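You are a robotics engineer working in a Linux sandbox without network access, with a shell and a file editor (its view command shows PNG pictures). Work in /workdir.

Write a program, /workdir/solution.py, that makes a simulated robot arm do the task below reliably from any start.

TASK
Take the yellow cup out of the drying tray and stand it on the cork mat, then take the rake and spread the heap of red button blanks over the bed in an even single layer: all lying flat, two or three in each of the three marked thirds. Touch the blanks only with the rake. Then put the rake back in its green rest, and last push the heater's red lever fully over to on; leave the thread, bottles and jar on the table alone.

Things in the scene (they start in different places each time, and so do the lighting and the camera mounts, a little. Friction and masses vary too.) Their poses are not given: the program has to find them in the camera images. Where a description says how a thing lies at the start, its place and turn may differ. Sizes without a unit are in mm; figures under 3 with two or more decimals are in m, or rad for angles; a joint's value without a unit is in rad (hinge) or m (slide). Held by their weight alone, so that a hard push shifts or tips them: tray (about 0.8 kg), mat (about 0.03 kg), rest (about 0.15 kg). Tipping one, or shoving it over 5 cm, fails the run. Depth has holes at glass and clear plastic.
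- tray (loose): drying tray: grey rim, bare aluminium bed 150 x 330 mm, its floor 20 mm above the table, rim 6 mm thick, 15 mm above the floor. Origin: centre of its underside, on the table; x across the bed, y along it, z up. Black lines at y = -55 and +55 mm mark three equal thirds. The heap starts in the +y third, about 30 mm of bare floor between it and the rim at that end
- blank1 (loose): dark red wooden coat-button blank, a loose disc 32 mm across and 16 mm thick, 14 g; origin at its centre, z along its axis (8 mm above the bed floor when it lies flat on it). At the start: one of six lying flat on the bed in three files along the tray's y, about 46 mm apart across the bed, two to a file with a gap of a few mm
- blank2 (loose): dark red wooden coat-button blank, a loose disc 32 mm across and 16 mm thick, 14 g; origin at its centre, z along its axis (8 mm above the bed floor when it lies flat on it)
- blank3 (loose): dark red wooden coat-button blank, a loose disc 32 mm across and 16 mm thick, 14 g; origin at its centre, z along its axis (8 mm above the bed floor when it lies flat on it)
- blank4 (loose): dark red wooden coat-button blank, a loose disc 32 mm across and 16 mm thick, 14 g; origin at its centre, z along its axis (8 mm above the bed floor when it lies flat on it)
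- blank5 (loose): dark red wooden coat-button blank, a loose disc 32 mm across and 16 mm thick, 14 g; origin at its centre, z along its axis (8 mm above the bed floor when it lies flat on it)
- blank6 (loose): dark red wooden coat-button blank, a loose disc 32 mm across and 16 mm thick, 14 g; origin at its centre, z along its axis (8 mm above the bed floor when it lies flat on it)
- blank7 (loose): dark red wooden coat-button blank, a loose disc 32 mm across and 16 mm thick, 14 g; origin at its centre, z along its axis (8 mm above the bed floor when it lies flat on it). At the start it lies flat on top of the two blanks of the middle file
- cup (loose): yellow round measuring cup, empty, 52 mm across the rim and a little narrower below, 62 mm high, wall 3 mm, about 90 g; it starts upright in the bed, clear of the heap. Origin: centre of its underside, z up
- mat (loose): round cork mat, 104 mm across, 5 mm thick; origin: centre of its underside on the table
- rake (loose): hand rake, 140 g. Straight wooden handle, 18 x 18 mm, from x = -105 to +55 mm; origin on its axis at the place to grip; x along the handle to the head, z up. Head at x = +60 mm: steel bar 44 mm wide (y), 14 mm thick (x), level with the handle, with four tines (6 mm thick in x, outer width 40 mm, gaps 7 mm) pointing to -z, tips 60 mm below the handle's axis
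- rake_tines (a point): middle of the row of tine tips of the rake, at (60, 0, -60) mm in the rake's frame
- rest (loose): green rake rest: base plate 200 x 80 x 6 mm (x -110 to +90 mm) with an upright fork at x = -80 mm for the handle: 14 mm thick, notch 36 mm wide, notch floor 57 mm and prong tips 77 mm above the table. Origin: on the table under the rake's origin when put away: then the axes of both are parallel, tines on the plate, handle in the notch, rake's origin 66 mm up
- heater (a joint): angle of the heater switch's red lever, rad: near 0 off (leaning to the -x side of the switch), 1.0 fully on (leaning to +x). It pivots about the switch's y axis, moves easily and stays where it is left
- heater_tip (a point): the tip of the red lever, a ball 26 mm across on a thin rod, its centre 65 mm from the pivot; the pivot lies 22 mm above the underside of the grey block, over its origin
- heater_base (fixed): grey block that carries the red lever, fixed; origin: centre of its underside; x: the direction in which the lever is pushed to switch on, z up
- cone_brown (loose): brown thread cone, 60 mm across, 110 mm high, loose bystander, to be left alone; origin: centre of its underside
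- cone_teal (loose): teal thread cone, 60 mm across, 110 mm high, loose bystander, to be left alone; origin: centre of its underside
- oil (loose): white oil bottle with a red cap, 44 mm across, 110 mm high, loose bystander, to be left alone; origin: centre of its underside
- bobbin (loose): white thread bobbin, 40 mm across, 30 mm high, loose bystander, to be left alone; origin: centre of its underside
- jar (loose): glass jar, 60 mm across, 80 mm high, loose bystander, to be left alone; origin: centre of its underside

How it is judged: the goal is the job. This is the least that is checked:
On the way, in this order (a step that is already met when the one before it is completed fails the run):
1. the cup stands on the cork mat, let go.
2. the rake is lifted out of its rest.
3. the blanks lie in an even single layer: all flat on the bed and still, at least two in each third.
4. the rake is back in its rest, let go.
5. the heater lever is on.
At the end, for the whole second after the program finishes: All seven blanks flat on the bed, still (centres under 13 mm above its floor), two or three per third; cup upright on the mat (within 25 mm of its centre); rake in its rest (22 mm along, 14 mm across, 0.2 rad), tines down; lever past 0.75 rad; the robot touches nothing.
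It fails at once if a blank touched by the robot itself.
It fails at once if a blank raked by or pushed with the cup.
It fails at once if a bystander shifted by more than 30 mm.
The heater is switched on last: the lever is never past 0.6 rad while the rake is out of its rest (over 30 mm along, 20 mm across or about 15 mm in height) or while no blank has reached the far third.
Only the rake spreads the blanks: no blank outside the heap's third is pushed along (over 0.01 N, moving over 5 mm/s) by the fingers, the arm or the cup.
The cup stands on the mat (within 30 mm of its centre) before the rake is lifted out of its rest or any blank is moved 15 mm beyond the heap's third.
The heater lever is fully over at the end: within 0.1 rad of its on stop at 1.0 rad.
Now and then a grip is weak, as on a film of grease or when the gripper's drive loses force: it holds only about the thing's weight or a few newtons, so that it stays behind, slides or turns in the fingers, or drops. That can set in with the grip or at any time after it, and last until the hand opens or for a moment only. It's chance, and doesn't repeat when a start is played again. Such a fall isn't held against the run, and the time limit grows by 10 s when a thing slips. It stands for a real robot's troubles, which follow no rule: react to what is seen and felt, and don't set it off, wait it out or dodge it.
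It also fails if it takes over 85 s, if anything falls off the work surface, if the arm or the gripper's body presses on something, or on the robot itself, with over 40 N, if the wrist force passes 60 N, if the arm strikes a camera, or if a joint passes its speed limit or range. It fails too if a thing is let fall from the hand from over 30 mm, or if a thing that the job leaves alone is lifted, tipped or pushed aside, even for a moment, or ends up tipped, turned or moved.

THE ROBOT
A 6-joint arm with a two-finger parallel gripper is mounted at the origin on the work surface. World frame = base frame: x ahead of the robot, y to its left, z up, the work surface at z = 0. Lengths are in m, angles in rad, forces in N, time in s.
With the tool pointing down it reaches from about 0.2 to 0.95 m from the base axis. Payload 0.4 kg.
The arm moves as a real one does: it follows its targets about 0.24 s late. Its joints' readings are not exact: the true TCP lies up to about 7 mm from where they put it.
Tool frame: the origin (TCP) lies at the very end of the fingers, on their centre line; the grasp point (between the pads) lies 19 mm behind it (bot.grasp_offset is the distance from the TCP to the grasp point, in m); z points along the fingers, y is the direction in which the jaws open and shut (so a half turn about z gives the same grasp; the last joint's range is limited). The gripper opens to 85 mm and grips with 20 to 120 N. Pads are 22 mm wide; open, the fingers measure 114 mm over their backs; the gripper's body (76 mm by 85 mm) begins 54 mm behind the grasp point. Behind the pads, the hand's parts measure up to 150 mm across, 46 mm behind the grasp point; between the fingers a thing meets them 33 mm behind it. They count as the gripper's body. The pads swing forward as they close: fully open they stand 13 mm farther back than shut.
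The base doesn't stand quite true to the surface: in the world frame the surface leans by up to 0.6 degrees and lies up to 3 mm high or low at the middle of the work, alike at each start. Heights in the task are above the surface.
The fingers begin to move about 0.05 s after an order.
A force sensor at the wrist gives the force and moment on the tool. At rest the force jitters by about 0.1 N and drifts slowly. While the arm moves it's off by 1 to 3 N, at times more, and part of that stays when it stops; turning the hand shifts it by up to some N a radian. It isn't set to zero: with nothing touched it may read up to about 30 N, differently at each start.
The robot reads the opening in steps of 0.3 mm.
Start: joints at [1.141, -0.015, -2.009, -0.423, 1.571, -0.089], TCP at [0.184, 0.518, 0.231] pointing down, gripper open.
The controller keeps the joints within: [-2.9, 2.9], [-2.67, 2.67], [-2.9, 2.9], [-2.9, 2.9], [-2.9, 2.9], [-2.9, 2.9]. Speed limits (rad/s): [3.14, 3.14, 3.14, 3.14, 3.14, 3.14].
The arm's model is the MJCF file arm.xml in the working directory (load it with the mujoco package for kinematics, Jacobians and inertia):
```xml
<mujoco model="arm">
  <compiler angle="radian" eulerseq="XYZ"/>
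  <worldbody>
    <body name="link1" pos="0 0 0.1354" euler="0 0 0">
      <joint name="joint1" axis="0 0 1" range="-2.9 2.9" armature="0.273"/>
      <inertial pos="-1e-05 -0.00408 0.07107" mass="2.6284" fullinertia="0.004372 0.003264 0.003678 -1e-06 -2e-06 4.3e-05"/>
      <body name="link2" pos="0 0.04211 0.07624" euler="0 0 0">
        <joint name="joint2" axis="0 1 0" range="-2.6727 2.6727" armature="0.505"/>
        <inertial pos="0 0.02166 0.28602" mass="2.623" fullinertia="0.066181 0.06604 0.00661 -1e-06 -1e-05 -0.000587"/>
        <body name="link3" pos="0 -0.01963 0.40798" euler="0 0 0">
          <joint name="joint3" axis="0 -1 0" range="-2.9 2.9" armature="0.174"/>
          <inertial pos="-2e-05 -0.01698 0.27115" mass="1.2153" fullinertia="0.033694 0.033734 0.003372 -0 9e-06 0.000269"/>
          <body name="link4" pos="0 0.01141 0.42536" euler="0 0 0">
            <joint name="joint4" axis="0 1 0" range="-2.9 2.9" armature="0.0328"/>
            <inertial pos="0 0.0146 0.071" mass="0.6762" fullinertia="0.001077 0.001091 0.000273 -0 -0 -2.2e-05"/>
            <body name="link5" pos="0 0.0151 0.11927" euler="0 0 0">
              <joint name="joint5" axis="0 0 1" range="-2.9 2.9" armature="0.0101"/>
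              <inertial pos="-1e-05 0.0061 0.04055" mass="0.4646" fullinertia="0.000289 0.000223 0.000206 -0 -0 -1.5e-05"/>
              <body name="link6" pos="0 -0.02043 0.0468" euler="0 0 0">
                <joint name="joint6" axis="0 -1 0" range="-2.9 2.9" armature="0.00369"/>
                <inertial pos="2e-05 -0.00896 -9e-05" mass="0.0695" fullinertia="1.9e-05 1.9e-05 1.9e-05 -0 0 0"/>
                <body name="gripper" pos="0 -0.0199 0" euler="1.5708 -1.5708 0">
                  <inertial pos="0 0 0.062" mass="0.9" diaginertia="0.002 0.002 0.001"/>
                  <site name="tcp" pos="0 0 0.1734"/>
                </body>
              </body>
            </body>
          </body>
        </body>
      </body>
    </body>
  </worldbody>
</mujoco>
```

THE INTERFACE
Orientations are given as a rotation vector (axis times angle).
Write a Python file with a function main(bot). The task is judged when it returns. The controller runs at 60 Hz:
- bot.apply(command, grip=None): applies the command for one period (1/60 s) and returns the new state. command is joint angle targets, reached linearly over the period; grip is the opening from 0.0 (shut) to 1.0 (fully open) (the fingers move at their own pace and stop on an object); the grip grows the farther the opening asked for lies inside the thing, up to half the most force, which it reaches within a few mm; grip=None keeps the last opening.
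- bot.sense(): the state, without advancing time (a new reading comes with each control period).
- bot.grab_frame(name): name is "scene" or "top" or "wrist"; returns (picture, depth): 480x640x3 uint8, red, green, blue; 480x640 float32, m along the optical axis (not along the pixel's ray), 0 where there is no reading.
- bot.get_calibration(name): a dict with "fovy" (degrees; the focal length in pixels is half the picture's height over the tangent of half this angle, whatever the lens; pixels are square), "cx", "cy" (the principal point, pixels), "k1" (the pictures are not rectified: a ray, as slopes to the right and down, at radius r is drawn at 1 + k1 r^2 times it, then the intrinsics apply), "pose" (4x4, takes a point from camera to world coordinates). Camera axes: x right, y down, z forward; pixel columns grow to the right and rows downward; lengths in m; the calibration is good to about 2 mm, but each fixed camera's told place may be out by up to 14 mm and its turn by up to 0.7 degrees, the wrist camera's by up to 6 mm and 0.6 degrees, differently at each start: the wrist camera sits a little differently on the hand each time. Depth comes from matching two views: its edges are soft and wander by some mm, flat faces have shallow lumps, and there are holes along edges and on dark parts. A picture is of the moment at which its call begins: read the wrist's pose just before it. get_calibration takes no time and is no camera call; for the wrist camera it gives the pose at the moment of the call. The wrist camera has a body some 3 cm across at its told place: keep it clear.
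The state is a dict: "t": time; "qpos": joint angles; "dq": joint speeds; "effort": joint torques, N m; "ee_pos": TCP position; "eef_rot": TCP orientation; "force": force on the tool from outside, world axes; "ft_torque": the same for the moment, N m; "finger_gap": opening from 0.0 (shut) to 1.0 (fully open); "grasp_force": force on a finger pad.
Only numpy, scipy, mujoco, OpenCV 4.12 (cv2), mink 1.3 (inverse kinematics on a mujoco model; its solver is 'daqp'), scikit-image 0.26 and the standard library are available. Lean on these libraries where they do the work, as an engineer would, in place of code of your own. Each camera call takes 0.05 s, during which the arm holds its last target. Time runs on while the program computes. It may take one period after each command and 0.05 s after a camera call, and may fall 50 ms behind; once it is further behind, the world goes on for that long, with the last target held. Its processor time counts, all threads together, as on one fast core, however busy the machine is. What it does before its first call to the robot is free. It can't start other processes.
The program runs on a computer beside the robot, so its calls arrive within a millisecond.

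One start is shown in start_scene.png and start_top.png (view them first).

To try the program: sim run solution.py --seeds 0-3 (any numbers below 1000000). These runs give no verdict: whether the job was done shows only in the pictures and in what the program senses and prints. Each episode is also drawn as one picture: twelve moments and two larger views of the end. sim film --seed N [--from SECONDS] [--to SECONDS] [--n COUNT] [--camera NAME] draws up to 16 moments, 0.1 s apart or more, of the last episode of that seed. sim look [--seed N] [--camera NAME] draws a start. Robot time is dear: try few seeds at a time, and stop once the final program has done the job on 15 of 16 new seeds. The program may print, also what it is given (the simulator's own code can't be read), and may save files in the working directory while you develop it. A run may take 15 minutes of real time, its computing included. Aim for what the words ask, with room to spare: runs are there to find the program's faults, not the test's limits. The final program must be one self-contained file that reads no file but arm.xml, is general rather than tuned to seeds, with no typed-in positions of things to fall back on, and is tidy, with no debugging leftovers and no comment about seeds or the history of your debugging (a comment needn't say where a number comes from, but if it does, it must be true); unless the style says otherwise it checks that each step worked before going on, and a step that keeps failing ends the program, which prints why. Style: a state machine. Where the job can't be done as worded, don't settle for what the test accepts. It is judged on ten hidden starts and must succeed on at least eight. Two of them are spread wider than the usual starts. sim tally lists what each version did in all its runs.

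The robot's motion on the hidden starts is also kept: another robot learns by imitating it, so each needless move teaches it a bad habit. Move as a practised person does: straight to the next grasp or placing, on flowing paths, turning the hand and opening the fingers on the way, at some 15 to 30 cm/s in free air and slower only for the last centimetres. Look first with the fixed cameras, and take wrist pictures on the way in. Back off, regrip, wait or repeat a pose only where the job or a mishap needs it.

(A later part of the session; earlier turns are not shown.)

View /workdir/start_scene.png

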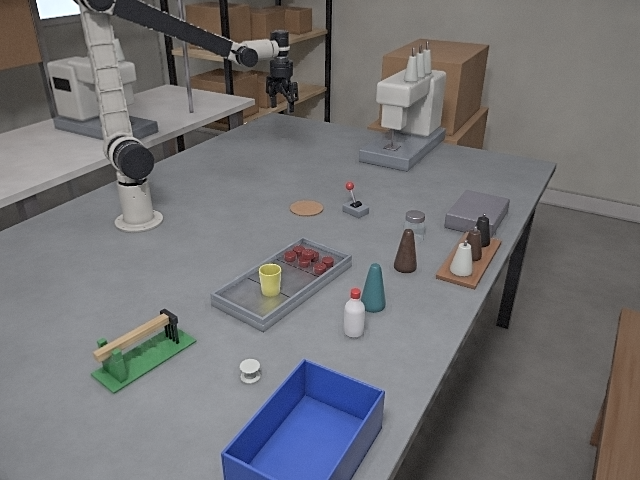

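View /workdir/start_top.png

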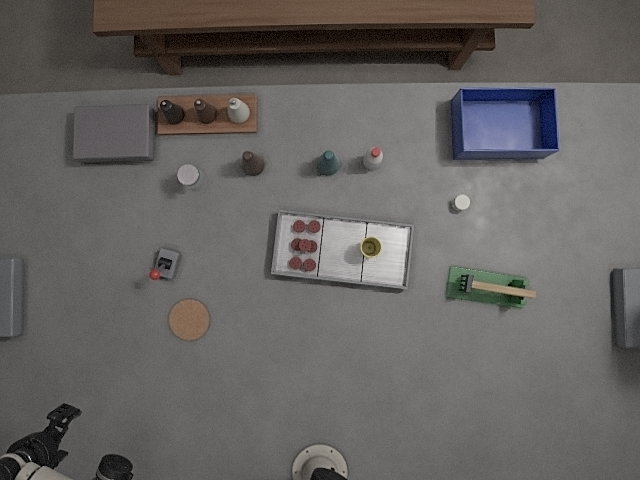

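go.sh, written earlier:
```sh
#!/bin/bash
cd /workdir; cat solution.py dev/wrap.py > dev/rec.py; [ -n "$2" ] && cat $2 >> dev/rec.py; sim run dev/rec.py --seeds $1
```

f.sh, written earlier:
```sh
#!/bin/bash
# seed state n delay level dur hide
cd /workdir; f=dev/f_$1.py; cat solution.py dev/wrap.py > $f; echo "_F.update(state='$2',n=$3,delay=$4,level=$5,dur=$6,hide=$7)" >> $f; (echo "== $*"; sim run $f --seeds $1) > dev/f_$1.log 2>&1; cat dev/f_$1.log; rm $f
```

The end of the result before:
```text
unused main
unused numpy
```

```bash
cd /workdir && sed -i 's/# hidden by the cup: go by the top camera/# not seen from the wrist: go by the top camera/' solution.py && (dev/f.sh 14 survey 1 1.0 1.5 0.15 0 & dev/f.sh 15 place_cup 1 1.0 1.5 0.15 0 & wait)
```

```text
== 15 place_cup 1 1.0 1.5 0.15 0
seed 15: ran (34.37 s)
  peaks (forces smoothed over 0.04 s; joint_speed as a share of its limit): {'wrist_N': 11.75, 'joint_speed': 0.36}
  printed:
      FAULT at 5.45 [ 0.452 -0.023  0.095]
      15.9 stroke [[-42, 144], [-42, 104], [-38, -66]] 0.006 flat [[46, 80], [-44, 114], [-46, 80], [44, 116], [0, 115], [0, 78]] proud [([-3.0, 96.0], None)]
      19.5 stroke [[-3, 138], [-3, 14]] 0.0215 flat [[-57, -108], [44, 116], [47, 80], [0, 115], [0, 76], [-38, -86]] proud [([-3.0, 96.0], None)]
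      21.8 stroke [[42, 143], [39, 103], [36, 39]] 0.006 flat [[46, 76], [-57, -108], [-3, 23], [0, 75], [44, 113], [0, 114], [-38, -86]] proud []
      24.1 return [[-59, -108], [-37, -85], [55, -9], [42, 18], [-4, 21], [0, 74], [1, 113]]
    approach_tray 0.0, take_cup 2.8, grip_cup 2.9, place_cup 4.4, leave_cup 8.2, take_rake 8.6, grip_rake 12.0, lift_rake 13.4, survey 13.6, survey 18.3, survey 21.0, survey 23.5, leave_rake 26.9, switch_on 27.2
    done at 33.0 /workdir/data/r26684_6.pkl
seed 15 drawn, picture: /workdir/pics/film_40_15.png
1 run
== 14 survey 1 1.0 1.5 0.15 0
seed 14: ran (40.73 s, 0.08 s of it while the program computed)
  peaks (forces smoothed over 0.04 s; joint_speed as a share of its limit): {'wrist_N': 10.43, 'joint_speed': 0.4}
  printed:
    4.6 s: the grip is weak; going to save_cup
      FAULT at 15.75 [ 0.571 -0.204  0.12 ]
    15.9 s: the grip is weak; going to save_rake
    18.7 s: the grip is weak; going to save_rake
      22.3 stroke [[-43, 144], [-43, 104], [-39, -66]] 0.006 flat [[-46, 78], [-44, 114], [46, 114], [46, 76], [1, 114], [-2, 78]] proud [([-4.0, 92.0], None)]
      25.9 stroke [[-3, 134], [-3, 15]] 0.0215 flat [[-59, -104], [45, 116], [46, 77], [1, 114], [-2, 77], [-36, -86]] proud [([-3.0, 92.0], None)]
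      28.2 stroke [[44, 146], [39, 106], [36, 39]] 0.006 flat [[-60, -104], [-8, 32], [46, 116], [0, 116], [46, 74], [-2, 78], [-35, -83]] proud []
      30.5 return [[-59, -101], [-34, -81], [52, -10], [38, 18], [-8, 31], [-2, 78], [2, 114]]
    approach_tray 0.0, take_cup 2.4, grip_cup 2.9, place_cup 4.3, save_cup 4.6, grip_cup 5.9, place_cup 6.7, leave_cup 10.1, take_rake 10.4, grip_rake 13.1, lift_rake 14.5, survey 14.7, save_rake 15.9, grip_rake 17.4, lift_rake 18.5, save_rake 18.7, grip_rake 19.4, lift_rake 20.8, survey 21.1, survey 24.7, survey 27.4, survey 29.9, leave_rake 33.3, switch_on 33.5
    done at 39.2 /workdir/data/r26695_3.pkl
seed 14 drawn, picture: /workdir/pics/film_39_14.png
1 run
```

```bash
cd /workdir && md5sum solution.py && sim run solution.py --seeds 1000-1003
```

```text
23f96a94af3aee39e7c9dc8d64213a51  solution.py
seed 1000: ran (35.28 s)
  peaks (forces smoothed over 0.04 s; joint_speed as a share of its limit): {'wrist_N': 11.05, 'joint_speed': 0.41}
seed 1001: ran (35.07 s)
  peaks (forces smoothed over 0.04 s; joint_speed as a share of its limit): {'wrist_N': 11.09, 'joint_speed': 0.37}
seed 1002: ran (20.65 s)
  peaks (forces smoothed over 0.04 s; joint_speed as a share of its limit): {'wrist_N': 4.4, 'joint_speed': 0.22}
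  printed:
    Stopped: no stroke can reach the blanks that must move.
seed 1003: ran (33.07 s)
  peaks (forces smoothed over 0.04 s; joint_speed as a share of its limit): {'wrist_N': 11.7, 'joint_speed': 0.34}
seed 1000 drawn, picture: /workdir/pics/film_44_1000.png
seed 1001 drawn, picture: /workdir/pics/film_44_1001.png
seed 1002 drawn, picture: /workdir/pics/film_44_1002.png
seed 1003 drawn, picture: /workdir/pics/film_44_1003.png
4 run
```

View /workdir/pics/film_44_1002.png

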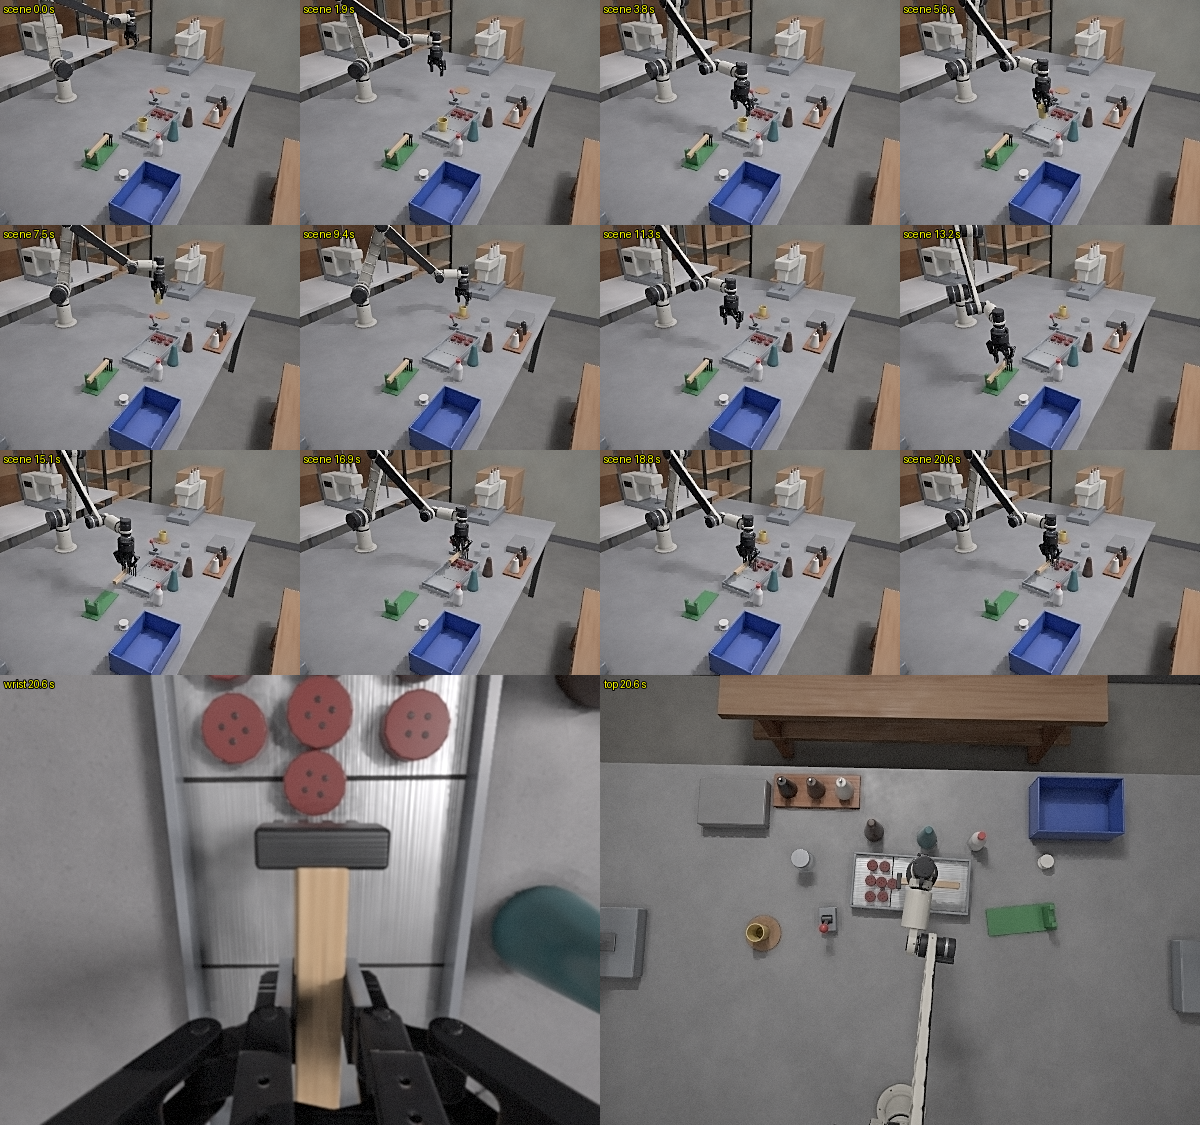

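```bash
cd /workdir && dev/go.sh 1002; cat dev/replay.py; cat dev/off.py
```

```text
seed 1002: ran (27.82 s)
  peaks (forces smoothed over 0.04 s; joint_speed as a share of its limit): {'wrist_N': 4.36, 'joint_speed': 0.22}
  printed:
    5.0 s: the grip is weak; going to save_cup
    7.2 s: the grip is weak; going to save_cup
    18.7 s: the grip is weak; going to save_rake
      23.2 stroke [[-6, 172], [-6, 54]] 0.0215 flat [[-46, 148], [-44, 112], [0, 149], [44, 148], [44, 119], [-4, 116]] proud [([-6.0, 130.0], None)]
      25.1 stroke [[-8, 38], [-8, 66]] 0.006 flat [[-3, 112], [-43, 110], [42, 111], [-8, 68], [-46, 148], [44, 148], [0, 148]] proud []
    Stopped: no stroke can reach the blanks that must move.
    approach_tray 0.0, take_cup 2.7, grip_cup 3.2, place_cup 4.8, save_cup 5.0, grip_cup 6.2, place_cup 7.0, save_cup 7.2, grip_cup 8.3, place_cup 9.1, leave_cup 13.4, take_rake 13.8, grip_rake 17.0, lift_rake 18.5, save_rake 18.7, grip_rake 20.2, lift_rake 20.9, survey 21.2, survey 24.7, survey 26.4
    done at 26.4 /workdir/data/r26867_917.pkl
seed 1002 drawn, picture: /workdir/pics/film_45_1002.png
1 run
from off import *
class Replay:
    def __init__(s,f): s.log,s.fr=load(f);s.i=0;s.k=0;s.st=s.fr[0][1];s.cal={x[0]:x[2] for x in s.fr[::-1]}
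    def sense(s):
        if s.i<len(s.log) and s.st is None: return dict(s.log[s.i-1][0],t=s.log[s.i][0]['t']-1/60)
        return s.st
    def apply(s,c,g): s.st=s.log[s.i][0];s.i+=1;return s.st
    def get_calibration(s,n): return s.fr[s.k][2] if s.fr[s.k][0]==n else s.cal[n]
    def grab_frame(s,n):
        x=s.fr[s.k];s.k+=1;im,d=x[3],(x[4]/2e4).astype(np.float32)
        if d.shape[0]==240: d=d.repeat(2,0).repeat(2,1);im=im.repeat(2,0).repeat(2,1)
        s.st=dict(x[1],t=s.log[min(s.i,len(s.log)-1)][0]['t']-1/60);return im,d
if __name__=='__main__':
    import warnings,traceback
    warnings.showwarning=lambda *a,**k:traceback.print_stack(limit=5)
    r=Replay(sys.argv[1]);j=S.Job(r);f=S.Bed.likely_blanks;maps=[]
    def g(b):
        o=f(b);n=len(b.blanks()[0]);print('%.2f'%j.arm.clock,n,np.rint(np.array(o[0])*1e3).tolist(),o[1])
        m=cv2.resize(np.array([[60,60,60],[255,255,255],[0,0,255],[255,0,0]],np.uint8)[b.map.T[::-1]],None,fx=2,fy=2,interpolation=0);m=cv2.copyMakeBorder(m,20,0,0,6,0);cv2.putText(m,'%.2f'%j.arm.clock,(5,15),0,.5,(0,255,255));maps.append(m);return o
    S.Bed.likely_blanks=g
    try: j.run()
    except Exception as e: print(repr(e))
    while len(maps)%12: maps.append(maps[0]*0)
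    cv2.imwrite('/workdir/pics/b.png',np.vstack([np.hstack(maps[i:i+12]) for i in range(0,len(maps),12)]))
import sys,pickle,glob,time,numpy as np,cv2
sys.path.insert(0,'/workdir')
import solution as S
np.set_printoptions(precision=4,suppress=True,linewidth=170)
class FB:
    def __init__(s,c,im,d): s.c,s.im,s.d=c,im,d
    def get_calibration(s,n): return s.c
    def grab_frame(s,n): return s.im,s.d
def pic(n,c,im,d,corr=None):
    if d.dtype==np.uint16: d=(d/2e4).astype(np.float32)
    if d.shape[0]==240: d=d.repeat(2,0).repeat(2,1);im=im.repeat(2,0).repeat(2,1)
    cam=S.Camera(FB(c,im,d),n,2 if n=='wrist' else 1)
    if corr is not None: cam.correction=corr.copy()
    return cam.take()
def hand(s): return S.frame(S.Rotation.from_rotvec(s['eef_rot']).as_matrix(),s['ee_pos'])
def load(f): return pickle.load(open(glob.glob('/workdir/data/*%s*'%f)[0],'rb'))
```

```bash
cd /workdir && cat > dev/t10.py <<'E'
from off import *
log,fr=load(sys.argv[1])
n,s,c,im,d=fr[0];p=pic(n,c,im,d)
ce,yaw=S.locate_tray(p);print(ce,yaw)
bed=S.Bed(ce,yaw)
def draw(p,im,col):
    cs=np.array([(1,1),(1,-1),(-1,-1),(-1,1),(1,1)])*(S.BED_HALF+.003)
    pts=np.vstack([np.linspace(a,b,60) for a,b in zip(cs[:-1],cs[1:])]);w=bed.to_world(pts)
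    r,c,ok=p.pixels(np.c_[w,w@p.plane[:2]+p.plane[2]+.035]);im[r[ok],c[ok]]=col
im=im.copy();draw(p,im,(0,0,255))
slab=p.between(.011,.12);out=[im,np.dstack([slab*255]*3).astype(np.uint8)]
ws=[]
for n,s,c,im,d in fr[2:6]:
    p=pic(n,c,im,d);p.hide_hand(hand(s));im=im.copy()
    im[p.between(.032,.038)&~p.coloured]=(0,255,0)
    draw(p,im,(0,0,255));b=bed.centre;ok=bed.find(p);print(s['t'],ok,bed.centre-b,bed.yaw);draw(p,im,(255,0,0));ws.append(cv2.resize(im,None,fx=2,fy=2,interpolation=0))
cv2.imwrite('pics/a.png',np.vstack([np.hstack(out),np.hstack(ws[:2]),np.hstack(ws[2:])])[...,::-1])
E
PYTHONPATH=dev python3 dev/t10.py 26867
```

View /workdir/pics/a.png

```text
Traceback (most recent call last):
  File "/workdir/dev/t10.py", line 1, in <module>
    from off import *
  File "/workdir/dev/off.py", line 1, in <module>
    import sys,pickle,glob,time,numpy as np,cv2
ModuleNotFoundError: No module named 'cv2'
```

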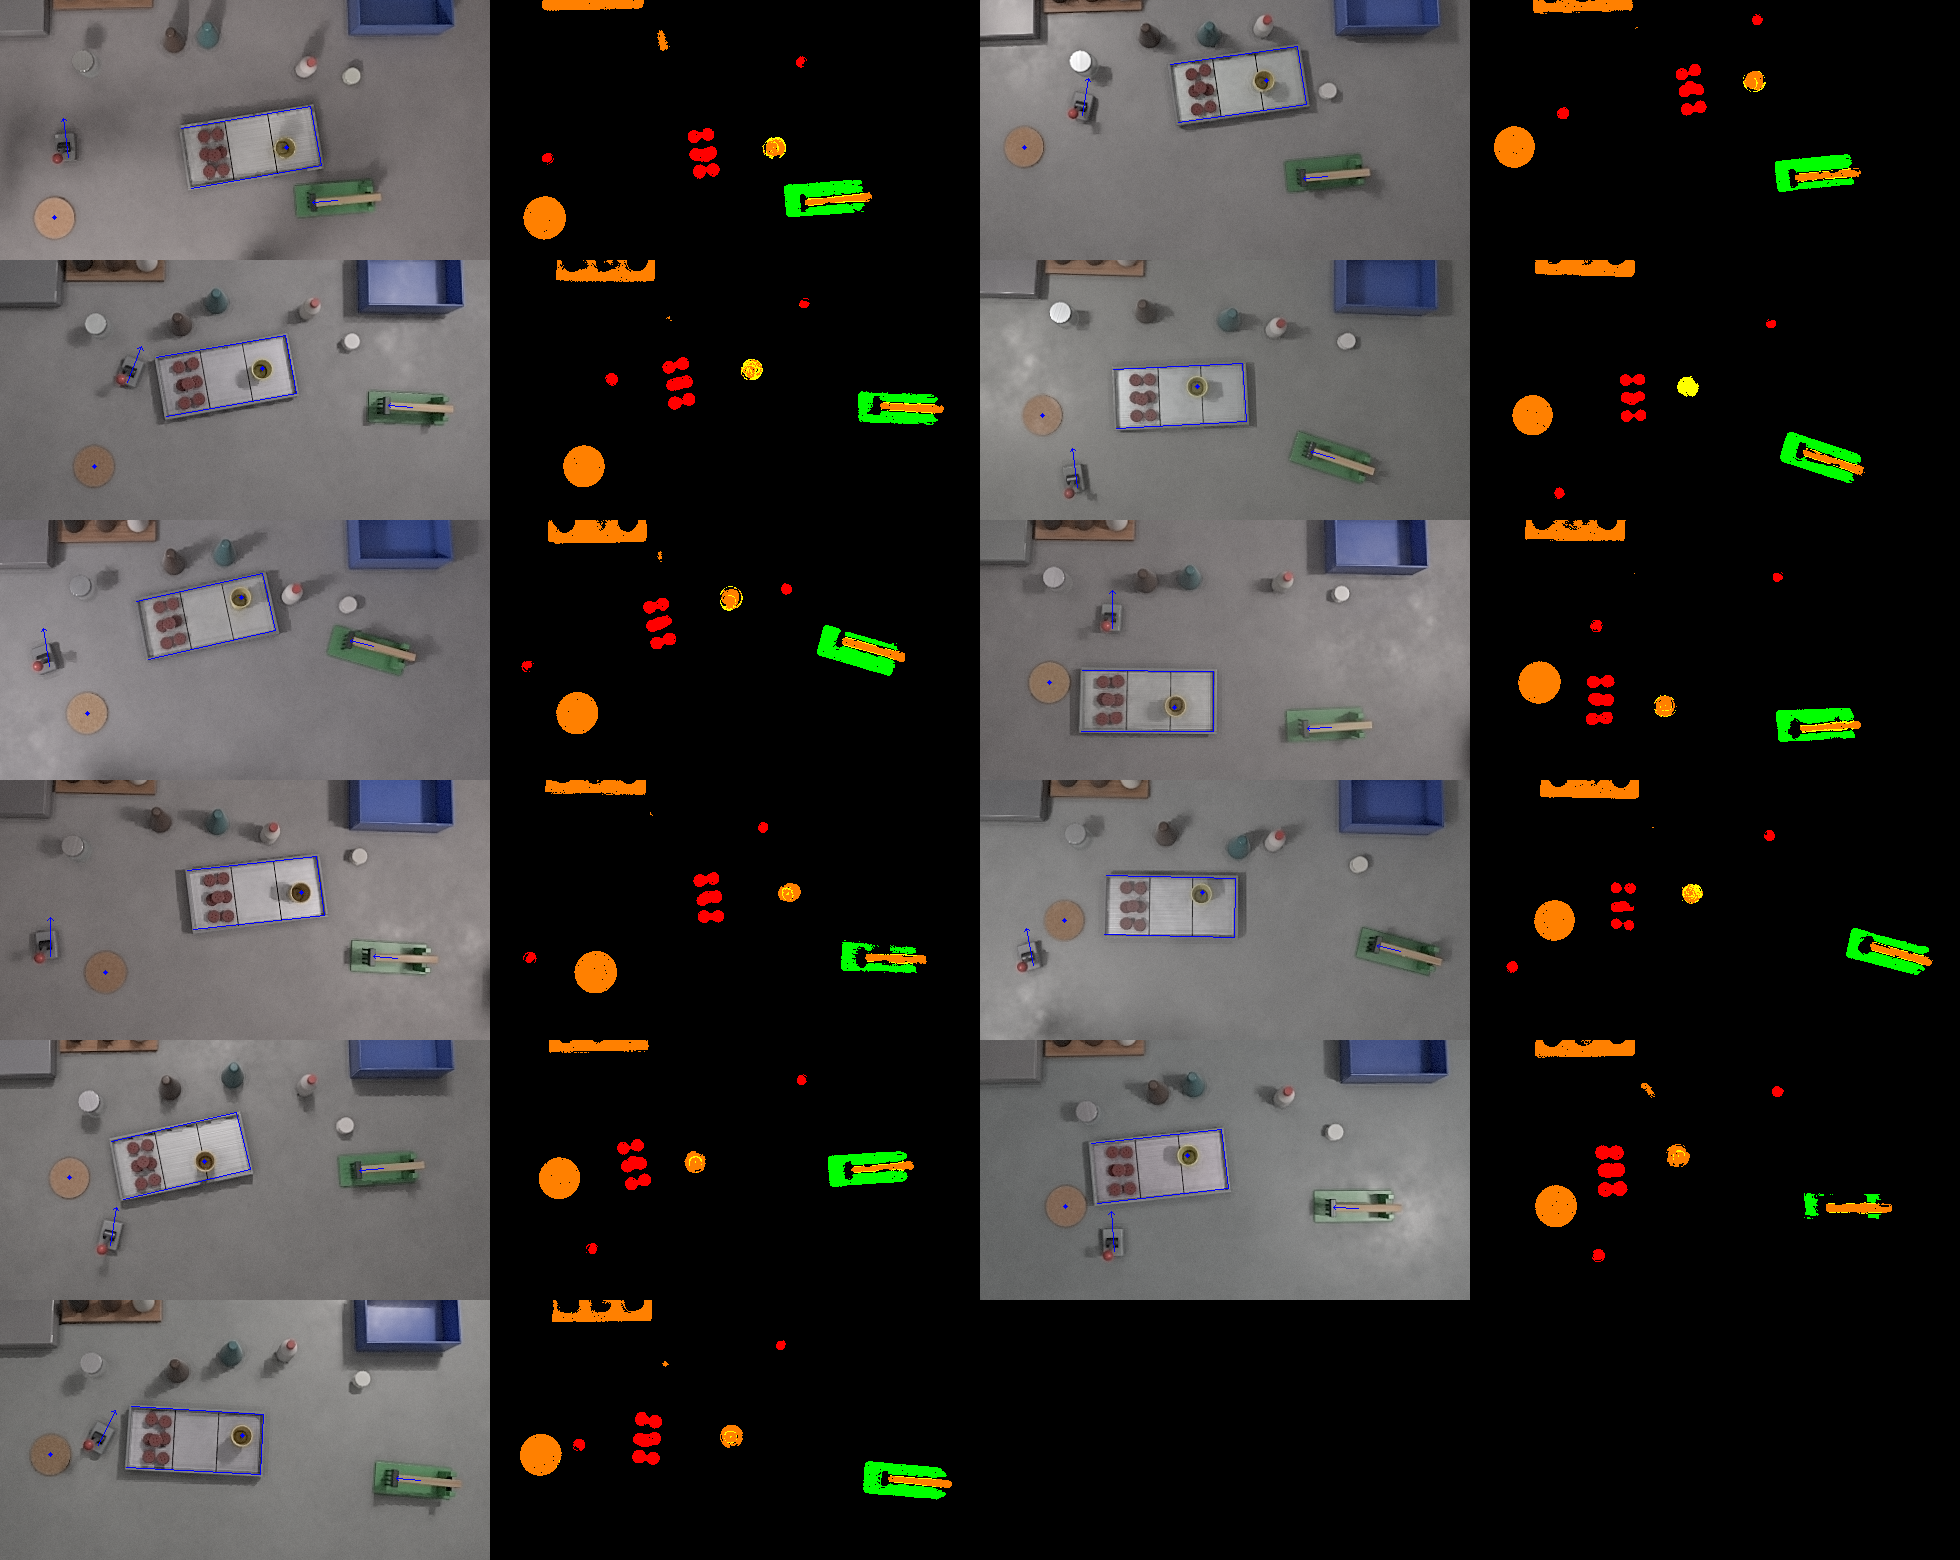

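```bash
cd /workdir && python3 dev/t10.py 26867
```

View /workdir/pics/a.png

```text
[ 0.6497 -0.0203] -0.026250207635233558
2.7333 True [-0.0061 -0.035 ] -0.05206252673024762
3.2167 True [0.0029 0.0414] -0.05737280946961589
5.0333 False [0. 0.] -0.05737280946961589
6.25 False [0. 0.] -0.05737280946961589
```

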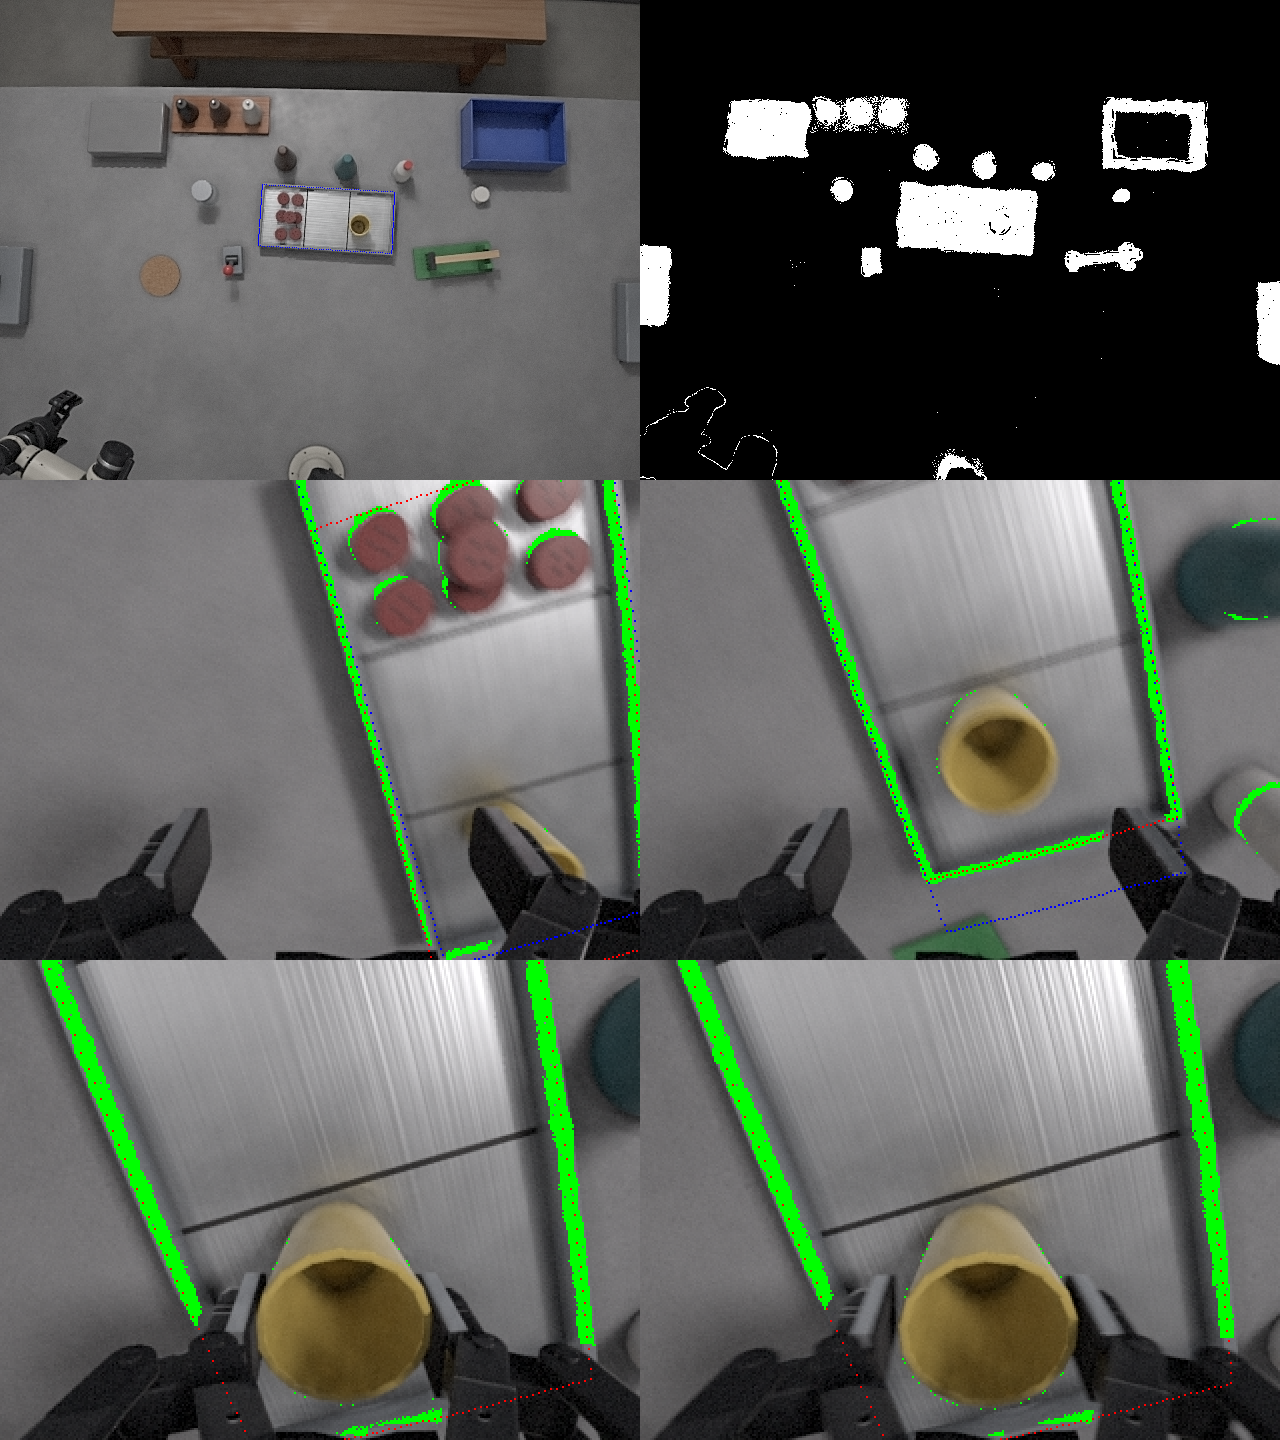

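```bash
cd /workdir && python3 - <<'E'
import sys;sys.path.insert(0,'dev')
from ed import *
rep('''    def between(self, low, high):
''','''    def pixel_size(self):
        return np.median(self.depth[::4, ::4][self.valid[::4, ::4]]) * self.camera.stride / self.camera.matrix[0, 0]

    def between(self, low, high):
''')
rep('''    pixel = np.median(picture.depth[picture.valid]) / picture.camera.matrix[0, 0]
    cores = picture.blobs(cv2.distanceTransform(slab, cv2.DIST_L2, 5) * pixel > 0.055, 400)
''','''    cores = picture.blobs(cv2.distanceTransform(slab, cv2.DIST_L2, 5) * picture.pixel_size() > 0.055, 400)
''')
rep('''        rim = picture.xyz[picture.between(RIM_TOP - 0.003, RIM_TOP + 0.003) & ~picture.coloured]
''','''        # The blanks' tops are as high as the rim: leave out all that is wide or red, and its fringe.
        level = picture.between(RIM_TOP - 0.003, RIM_TOP + 0.003)
        kernel = np.ones((int(2.2 * RIM_WIDTH / picture.pixel_size()) | 1,) * 2)
        faces = cv2.dilate(cv2.morphologyEx((level | picture.red).astype(np.uint8), cv2.MORPH_OPEN, kernel), kernel)
        rim = picture.xyz[level & ~picture.coloured & (faces == 0)]
''')
rep('''        if min((x > BED_HALF[0]).sum(), (x < -BED_HALF[0]).sum(), (np.abs(y) > BED_HALF[1]).sum()) >= 20:
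            return True
''','''        edges = y[x > BED_HALF[0]], y[x < -BED_HALF[0]], x[np.abs(y) > BED_HALF[1]]
        if min(len(np.unique(np.rint(edge / 0.01))) for edge in edges) >= 8:    # centimetres of each
            return True
''')
save()
E
cat > dev/t11.py <<'E'
from off import *
import os
for f in sorted(glob.glob('data/r*.pkl'),key=os.path.getmtime):
    try: log,fr=pickle.load(open(f,'rb'))
    except Exception: continue
    if fr[0][0]!='top': continue
    n,s,c,im,d=fr[0];p=pic(n,c,im,d);ce,yaw=S.locate_tray(p);out=[];ts=[]
    for n,s,c,im,d in fr[2:]:
        if n!='wrist': continue
        try: p=pic(n,c,im,d)
        except S.Failure: continue
        p.hide_hand(hand(s));bed=S.Bed(ce,yaw);t=time.process_time();ok=bed.find(p);ts.append(time.process_time()-t)
        out.append(np.r_[s['t'],(bed.centre-ce)*1e3,(bed.yaw-yaw)*1e3] if ok else np.r_[s['t'],[np.nan]*3])
    out=np.array(out);m=np.nanmedian(out[:,1:],0)
    print(f[5:11],'first',[('%.1f'%o[0],'-' if np.isnan(o[1]) else np.rint(o[1:]-m).astype(int).tolist()) for o in out[:3]],'med',m.round(0),'worst',np.nanmax(np.abs(out[:,1:]-m),0).round(0),'n',np.isfinite(out[:,1]).sum(),len(out),'%.0fms'%(np.max(ts)*1e3))
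E
python3 dev/t11.py
```

```text
r24777 first [('2.5', [0, 0, 0])] med [  8. -23. -14.] worst [0. 0. 0.] n 1 1 8ms
r24852 first [('2.1', [0, 0, 1]), ('2.6', [0, 0, -1]), ('5.6', '-')] med [  8. -22. -12.] worst [0. 0. 1.] n 2 5 6ms
r24934 first [('2.2', [0, 2, 2]), ('2.6', [0, 1, -5]), ('5.7', '-')] med [  8. -24. -12.] worst [2. 3. 6.] n 9 24 7ms
r24946 first [('2.8', [-1, 0, 0]), ('3.2', '-'), ('6.7', '-')] med [-10.  -9. -21.] worst [1. 1. 4.] n 9 25 7ms
Traceback (most recent call last):
  File "/workdir/dev/t11.py", line 14, in <module>
    out=np.array(out);m=np.nanmedian(out[:,1:],0)
                                     ~~~^^^^^^
IndexError: too many indices for array: array is 1-dimensional, but 2 were indexed
```

```bash
cd /workdir && sed -i 's/^    out=np.array(out);/    if not out: continue\n    out=np.array(out);/' dev/t11.py && python3 dev/t11.py
```

```text
r24777 first [('2.5', [0, 0, 0])] med [  8. -23. -14.] worst [0. 0. 0.] n 1 1 8ms
r24852 first [('2.1', [0, 0, 1]), ('2.6', [0, 0, -1]), ('5.6', '-')] med [  8. -22. -12.] worst [0. 0. 1.] n 2 5 6ms
r24934 first [('2.2', [0, 2, 2]), ('2.6', [0, 1, -5]), ('5.7', '-')] med [  8. -24. -12.] worst [2. 3. 6.] n 9 24 8ms
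r24946 first [('2.8', [-1, 0, 0]), ('3.2', '-'), ('6.7', '-')] med [-10.  -9. -21.] worst [1. 1. 4.] n 9 25 8ms
r25805 first [('2.3', [0, 0, -1]), ('2.7', [0, 1, 0]), ('4.5', '-')] med [-24.  -2.   5.] worst [ 2.  1. 10.] n 10 41 8ms
r25805 first [('2.7', [0, 0, -3]), ('3.1', [0, 1, -1]), ('4.9', '-')] med [  3. -15.  -6.] worst [6. 4. 5.] n 7 41 7ms
r25807 first [('2.8', '-'), ('3.2', [0, 1, -1]), ('5.0', '-')] med [  6.   0. -29.] worst [1. 1. 5.] n 8 42 7ms
r25810 first [('2.4', '-'), ('2.8', [1, 0, 1]), ('4.6', '-')] med [-4. -0.  6.] worst [1. 2. 5.] n 10 49 8ms
r26070 first [('2.6', [0, 0, 1]), ('3.0', [1, 2, 0]), ('4.8', '-')] med [  4.   0. -13.] worst [1. 2. 3.] n 14 45 8ms
r26076 first [('2.2', '-'), ('2.5', [-1, 2, -8]), ('2.6', [-1, 2, -2])] med [  3.  -2. -10.] worst [2. 2. 8.] n 19 56 7ms
r26091 first [('2.7', '-'), ('3.0', [0, 1, -1]), ('4.9', '-')] med [-1.  1. -5.] worst [1. 1. 4.] n 12 42 7ms
r26096 first [('2.4', [0, -1, 0]), ('2.8', '-'), ('4.6', '-')] med [ -9. -13.   4.] worst [1. 1. 4.] n 10 45 7ms
r26223 first [('2.1', '-'), ('2.6', [0, 1, 1]), ('4.4', '-')] med [  2. -10.  11.] worst [1. 1. 1.] n 4 16 7ms
r26224 first [('2.8', '-'), ('3.2', [0, 0, 2]), ('5.0', '-')] med [ -3.  -8. -16.] worst [0. 0. 2.] n 2 15 7ms
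r26241 first [('2.0', '-'), ('2.4', '-'), ('2.8', [0, 1, 0])] med [21. -8.  5.] worst [0. 1. 2.] n 9 27 8ms
r26243 first [('2.4', [0, -1, -3]), ('2.8', [0, 0, -1]), ('4.7', '-')] med [ -5. -12. -27.] worst [1. 1. 3.] n 11 38 7ms
r26507 first [('2.4', [0, -1, -1]), ('2.8', [1, 0, -2]), ('4.6', '-')] med [ -5. -11. -12.] worst [2. 1. 6.] n 11 47 7ms
r26515 first [('2.2', '-'), ('2.5', [1, 1, 0]), ('2.6', [1, 1, -1])] med [  1. -10.   9.] worst [ 2.  5. 13.] n 14 44 7ms
r26518 first [('2.7', '-'), ('3.1', [0, 1, 0]), ('4.9', '-')] med [ -3.  -9. -13.] worst [1. 2. 4.] n 10 48 7ms
r26525 first [('2.0', '-'), ('2.4', '-'), ('2.8', [0, 1, 3])] med [21. -6. -5.] worst [1. 1. 5.] n 15 48 7ms
r26684 first [('2.5', '-'), ('2.9', [0, 2, 0]), ('2.9', [0, 2, -1])] med [-3. -7. -8.] worst [ 1.  2. 11.] n 10 43 7ms
r26695 first [('2.5', [0, 0, -1]), ('2.9', [0, -1, 1]), ('4.6', '-')] med [  5. -17.   5.] worst [3. 3. 3.] n 15 47 7ms
r26867 first [('2.7', '-'), ('3.2', [0, 0, -7]), ('5.0', '-')] med [ -3.   6. -24.] worst [1. 1. 7.] n 5 29 7ms
```

```bash
cd /workdir && python3 - <<'E'
import sys;sys.path.insert(0,'dev')
from ed import *
between('''    def find(self, picture):
        """Align from a rough pose''','''        ground = self.to_world(self.cells)''','''    def find(self, picture):
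        """Align from a rough pose; true if good stretches of a side and an end of the rim bear it out."""
        before = self.centre, self.yaw
        self.align(picture, 0.04)
        x, y = self.align(picture).T
        side, end = (len(np.unique(np.rint(edge / 0.01)))       # in centimetres
                     for edge in (y[np.abs(x) > BED_HALF[0]], x[np.abs(y) > BED_HALF[1]]))
        self.found = side >= 12 and end >= 6
        if not self.found:
            self.centre, self.yaw = before
        return self.found

    def observe(self, picture):
        if self.found:
            self.align(picture)
        elif not self.find(picture):
            return
''')
save()
E
grep -n "def find(self, picture)" -A22 solution.py; cat dev/ed.py
```

```text
765:    def find(self, picture):
766-        """Align from a rough pose; true if good stretches of a side and an end of the rim bear it out."""
767-        before = self.centre, self.yaw
768-        self.align(picture, 0.04)
769-        x, y = self.align(picture).T
770-        side, end = (len(np.unique(np.rint(edge / 0.01)))       # in centimetres
771-                     for edge in (y[np.abs(x) > BED_HALF[0]], x[np.abs(y) > BED_HALF[1]]))
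772-        self.found = side >= 12 and end >= 6
773-        if not self.found:
774-            self.centre, self.yaw = before
775-        return self.found
776-
777-    def observe(self, picture):
778-        if self.found:
779-            self.align(picture)
780-        elif not self.find(picture):
781-            return
782-        ground = self.to_world(self.cells)
783-        level = ground @ picture.plane[:2] + picture.plane[2] + FLOOR + BLANK_THICK
784-        row, column, inside = picture.pixels(np.dstack([ground, level]))
785-        seen = inside & picture.valid[row, column]
786-        # Glare can wash the red out, so a level face that is not of another colour counts too.
787-        faces = picture.smooth(0.004) & ~picture.tan & ~picture.yellow
s=open('/workdir/solution.py').read()
def rep(a,b):
    global s
    assert s.count(a)==1,(s.count(a),a); s=s.replace(a,b)
def between(a,b,new):
    global s
    i=s.index(a);j=s.index(b,i);s=s[:i]+new+s[j:]
def save(): open('/workdir/solution.py','w').write(s)
```

```bash
cd /workdir && python3 - <<'E'
import sys;sys.path.insert(0,'dev')
from ed import *
rep('''        self.centre, self.yaw, self.floor = centre, yaw, FLOOR
''','''        self.centre, self.yaw, self.floor = centre, yaw, FLOOR
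        self.found = False      # whether the wrist camera has confirmed the pose
''')
rep('''        """Align from a rough pose; true if good stretches of a side and an end of the rim bear it out."""''',
'''        """Align from a rough pose, if good stretches of a side and an end of the rim bear it out."""''')
rep('''            self.centre, self.yaw = before
        return self.found

    def observe(self, picture):
        if self.found:
            self.align(picture)
        elif not self.find(picture):
            return
''','''            self.centre, self.yaw = before

    def observe(self, picture):
        if self.found:
            self.align(picture)
        else:
            self.find(picture)
        if self.found:
            self.update_map(picture)

    def update_map(self, picture):
''')
rep('''        picture = self.sight(lambda picture: picture if self.bed.find(picture) else None, 0.15)
        if picture is None:
            raise Failure("the tray is not where it was seen")
        self.bed.observe(picture)
        shift''','''
        def find(picture):
            self.bed.observe(picture)
            return self.bed.found or None

        self.sight(find, 0.15)
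        shift''')
rep('''        """On the way to the cup, shift the top camera's layout to where the wrist sees the tray."""''',
'''        """On the way to the cup, shift the top camera's layout to where the wrist sees the tray.
        If too little of the rim comes into view, the tray is found later, before any stroke."""''')
save()
E
sed -i 's/ok=bed.find(p);/bed.find(p);ok=bed.found;/' dev/t11.py dev/t10.py; python3 dev/t11.py
```

```text
r24777 first [('2.5', [0, 0, 0])] med [  8. -23. -14.] worst [0. 0. 0.] n 1 1 9ms
r24852 first [('2.1', [0, 0, 2]), ('2.6', [0, 0, 0]), ('5.6', [0, 2, 0])] med [  8. -22. -12.] worst [0. 2. 2.] n 3 5 8ms
r24934 first [('2.2', [0, 2, 2]), ('2.6', [0, 1, -5]), ('5.7', [0, 4, 1])] med [  8. -24. -12.] worst [2. 4. 6.] n 10 24 7ms
r24946 first [('2.8', [-1, 0, 0]), ('3.2', '-'), ('6.7', '-')] med [-10.  -9. -21.] worst [1. 1. 4.] n 9 25 7ms
r25805 first [('2.3', [0, 0, -1]), ('2.7', [0, 1, 0]), ('4.5', '-')] med [-24.  -2.   5.] worst [ 2.  2. 11.] n 11 41 8ms
r25805 first [('2.7', [1, 1, -3]), ('3.1', [1, 1, 0]), ('4.9', '-')] med [  3. -15.  -7.] worst [6. 3. 9.] n 10 41 8ms
r25807 first [('2.8', [0, 0, 0]), ('3.2', [0, 1, -1]), ('5.0', '-')] med [  6.   1. -29.] worst [1. 1. 6.] n 10 42 7ms
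r25810 first [('2.4', '-'), ('2.8', [1, 0, 1]), ('4.6', '-')] med [-4. -0.  6.] worst [1. 2. 5.] n 9 49 8ms
r26070 first [('2.6', [0, -1, 1]), ('3.0', [1, 2, 0]), ('4.8', '-')] med [  4.   1. -13.] worst [1. 3. 6.] n 15 45 7ms
r26076 first [('2.2', '-'), ('2.5', [-1, 2, -8]), ('2.6', [-1, 2, -2])] med [  3.  -2. -10.] worst [ 2.  2. 10.] n 19 56 7ms
r26091 first [('2.7', [0, 0, -1]), ('3.0', [0, 1, -1]), ('4.9', [0, 1, -4])] med [-1.  1. -5.] worst [1. 4. 4.] n 16 42 7ms
r26096 first [('2.4', [0, -1, 0]), ('2.8', [0, 0, -1]), ('4.6', '-')] med [ -9. -13.   4.] worst [1. 1. 4.] n 11 45 7ms
r26223 first [('2.1', [-1, 0, 2]), ('2.6', [0, 1, 1]), ('4.4', [1, 0, -3])] med [  2. -10.  11.] worst [1. 2. 3.] n 8 16 6ms
r26224 first [('2.8', '-'), ('3.2', [0, 0, 2]), ('5.0', '-')] med [ -3.  -8. -16.] worst [0. 0. 2.] n 2 15 6ms
r26241 first [('2.0', [0, 0, 3]), ('2.4', '-'), ('2.8', [0, 1, 0])] med [21. -8.  5.] worst [ 2.  1. 11.] n 12 27 6ms
r26243 first [('2.4', [-1, -1, -3]), ('2.8', [0, 1, -1]), ('4.7', '-')] med [ -5. -12. -27.] worst [1. 2. 5.] n 12 38 7ms
r26507 first [('2.4', [0, -1, 0]), ('2.8', [1, 1, -1]), ('4.6', '-')] med [ -5. -11. -13.] worst [2. 2. 8.] n 13 47 7ms
r26515 first [('2.2', '-'), ('2.5', [1, 1, 0]), ('2.6', [1, 1, -1])] med [  1. -10.   9.] worst [ 2.  5. 13.] n 15 44 7ms
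r26518 first [('2.7', '-'), ('3.1', [0, 1, 0]), ('4.9', '-')] med [ -3.  -9. -13.] worst [1. 2. 4.] n 10 48 7ms
r26525 first [('2.0', [-1, 0, -1]), ('2.4', '-'), ('2.8', [0, 1, 3])] med [20. -6. -5.] worst [7. 5. 5.] n 19 48 7ms
r26684 first [('2.5', '-'), ('2.9', [0, 1, 0]), ('2.9', [0, 1, -1])] med [-3. -7. -8.] worst [ 1.  2. 11.] n 12 43 8ms
r26695 first [('2.5', [0, 0, -1]), ('2.9', [0, -1, 1]), ('4.6', '-')] med [  5. -17.   5.] worst [3. 3. 5.] n 16 47 7ms
r26867 first [('2.7', '-'), ('3.2', [0, 0, -4]), ('5.0', '-')] med [ -3.   6. -27.] worst [1. 2. 6.] n 7 29 7ms
```

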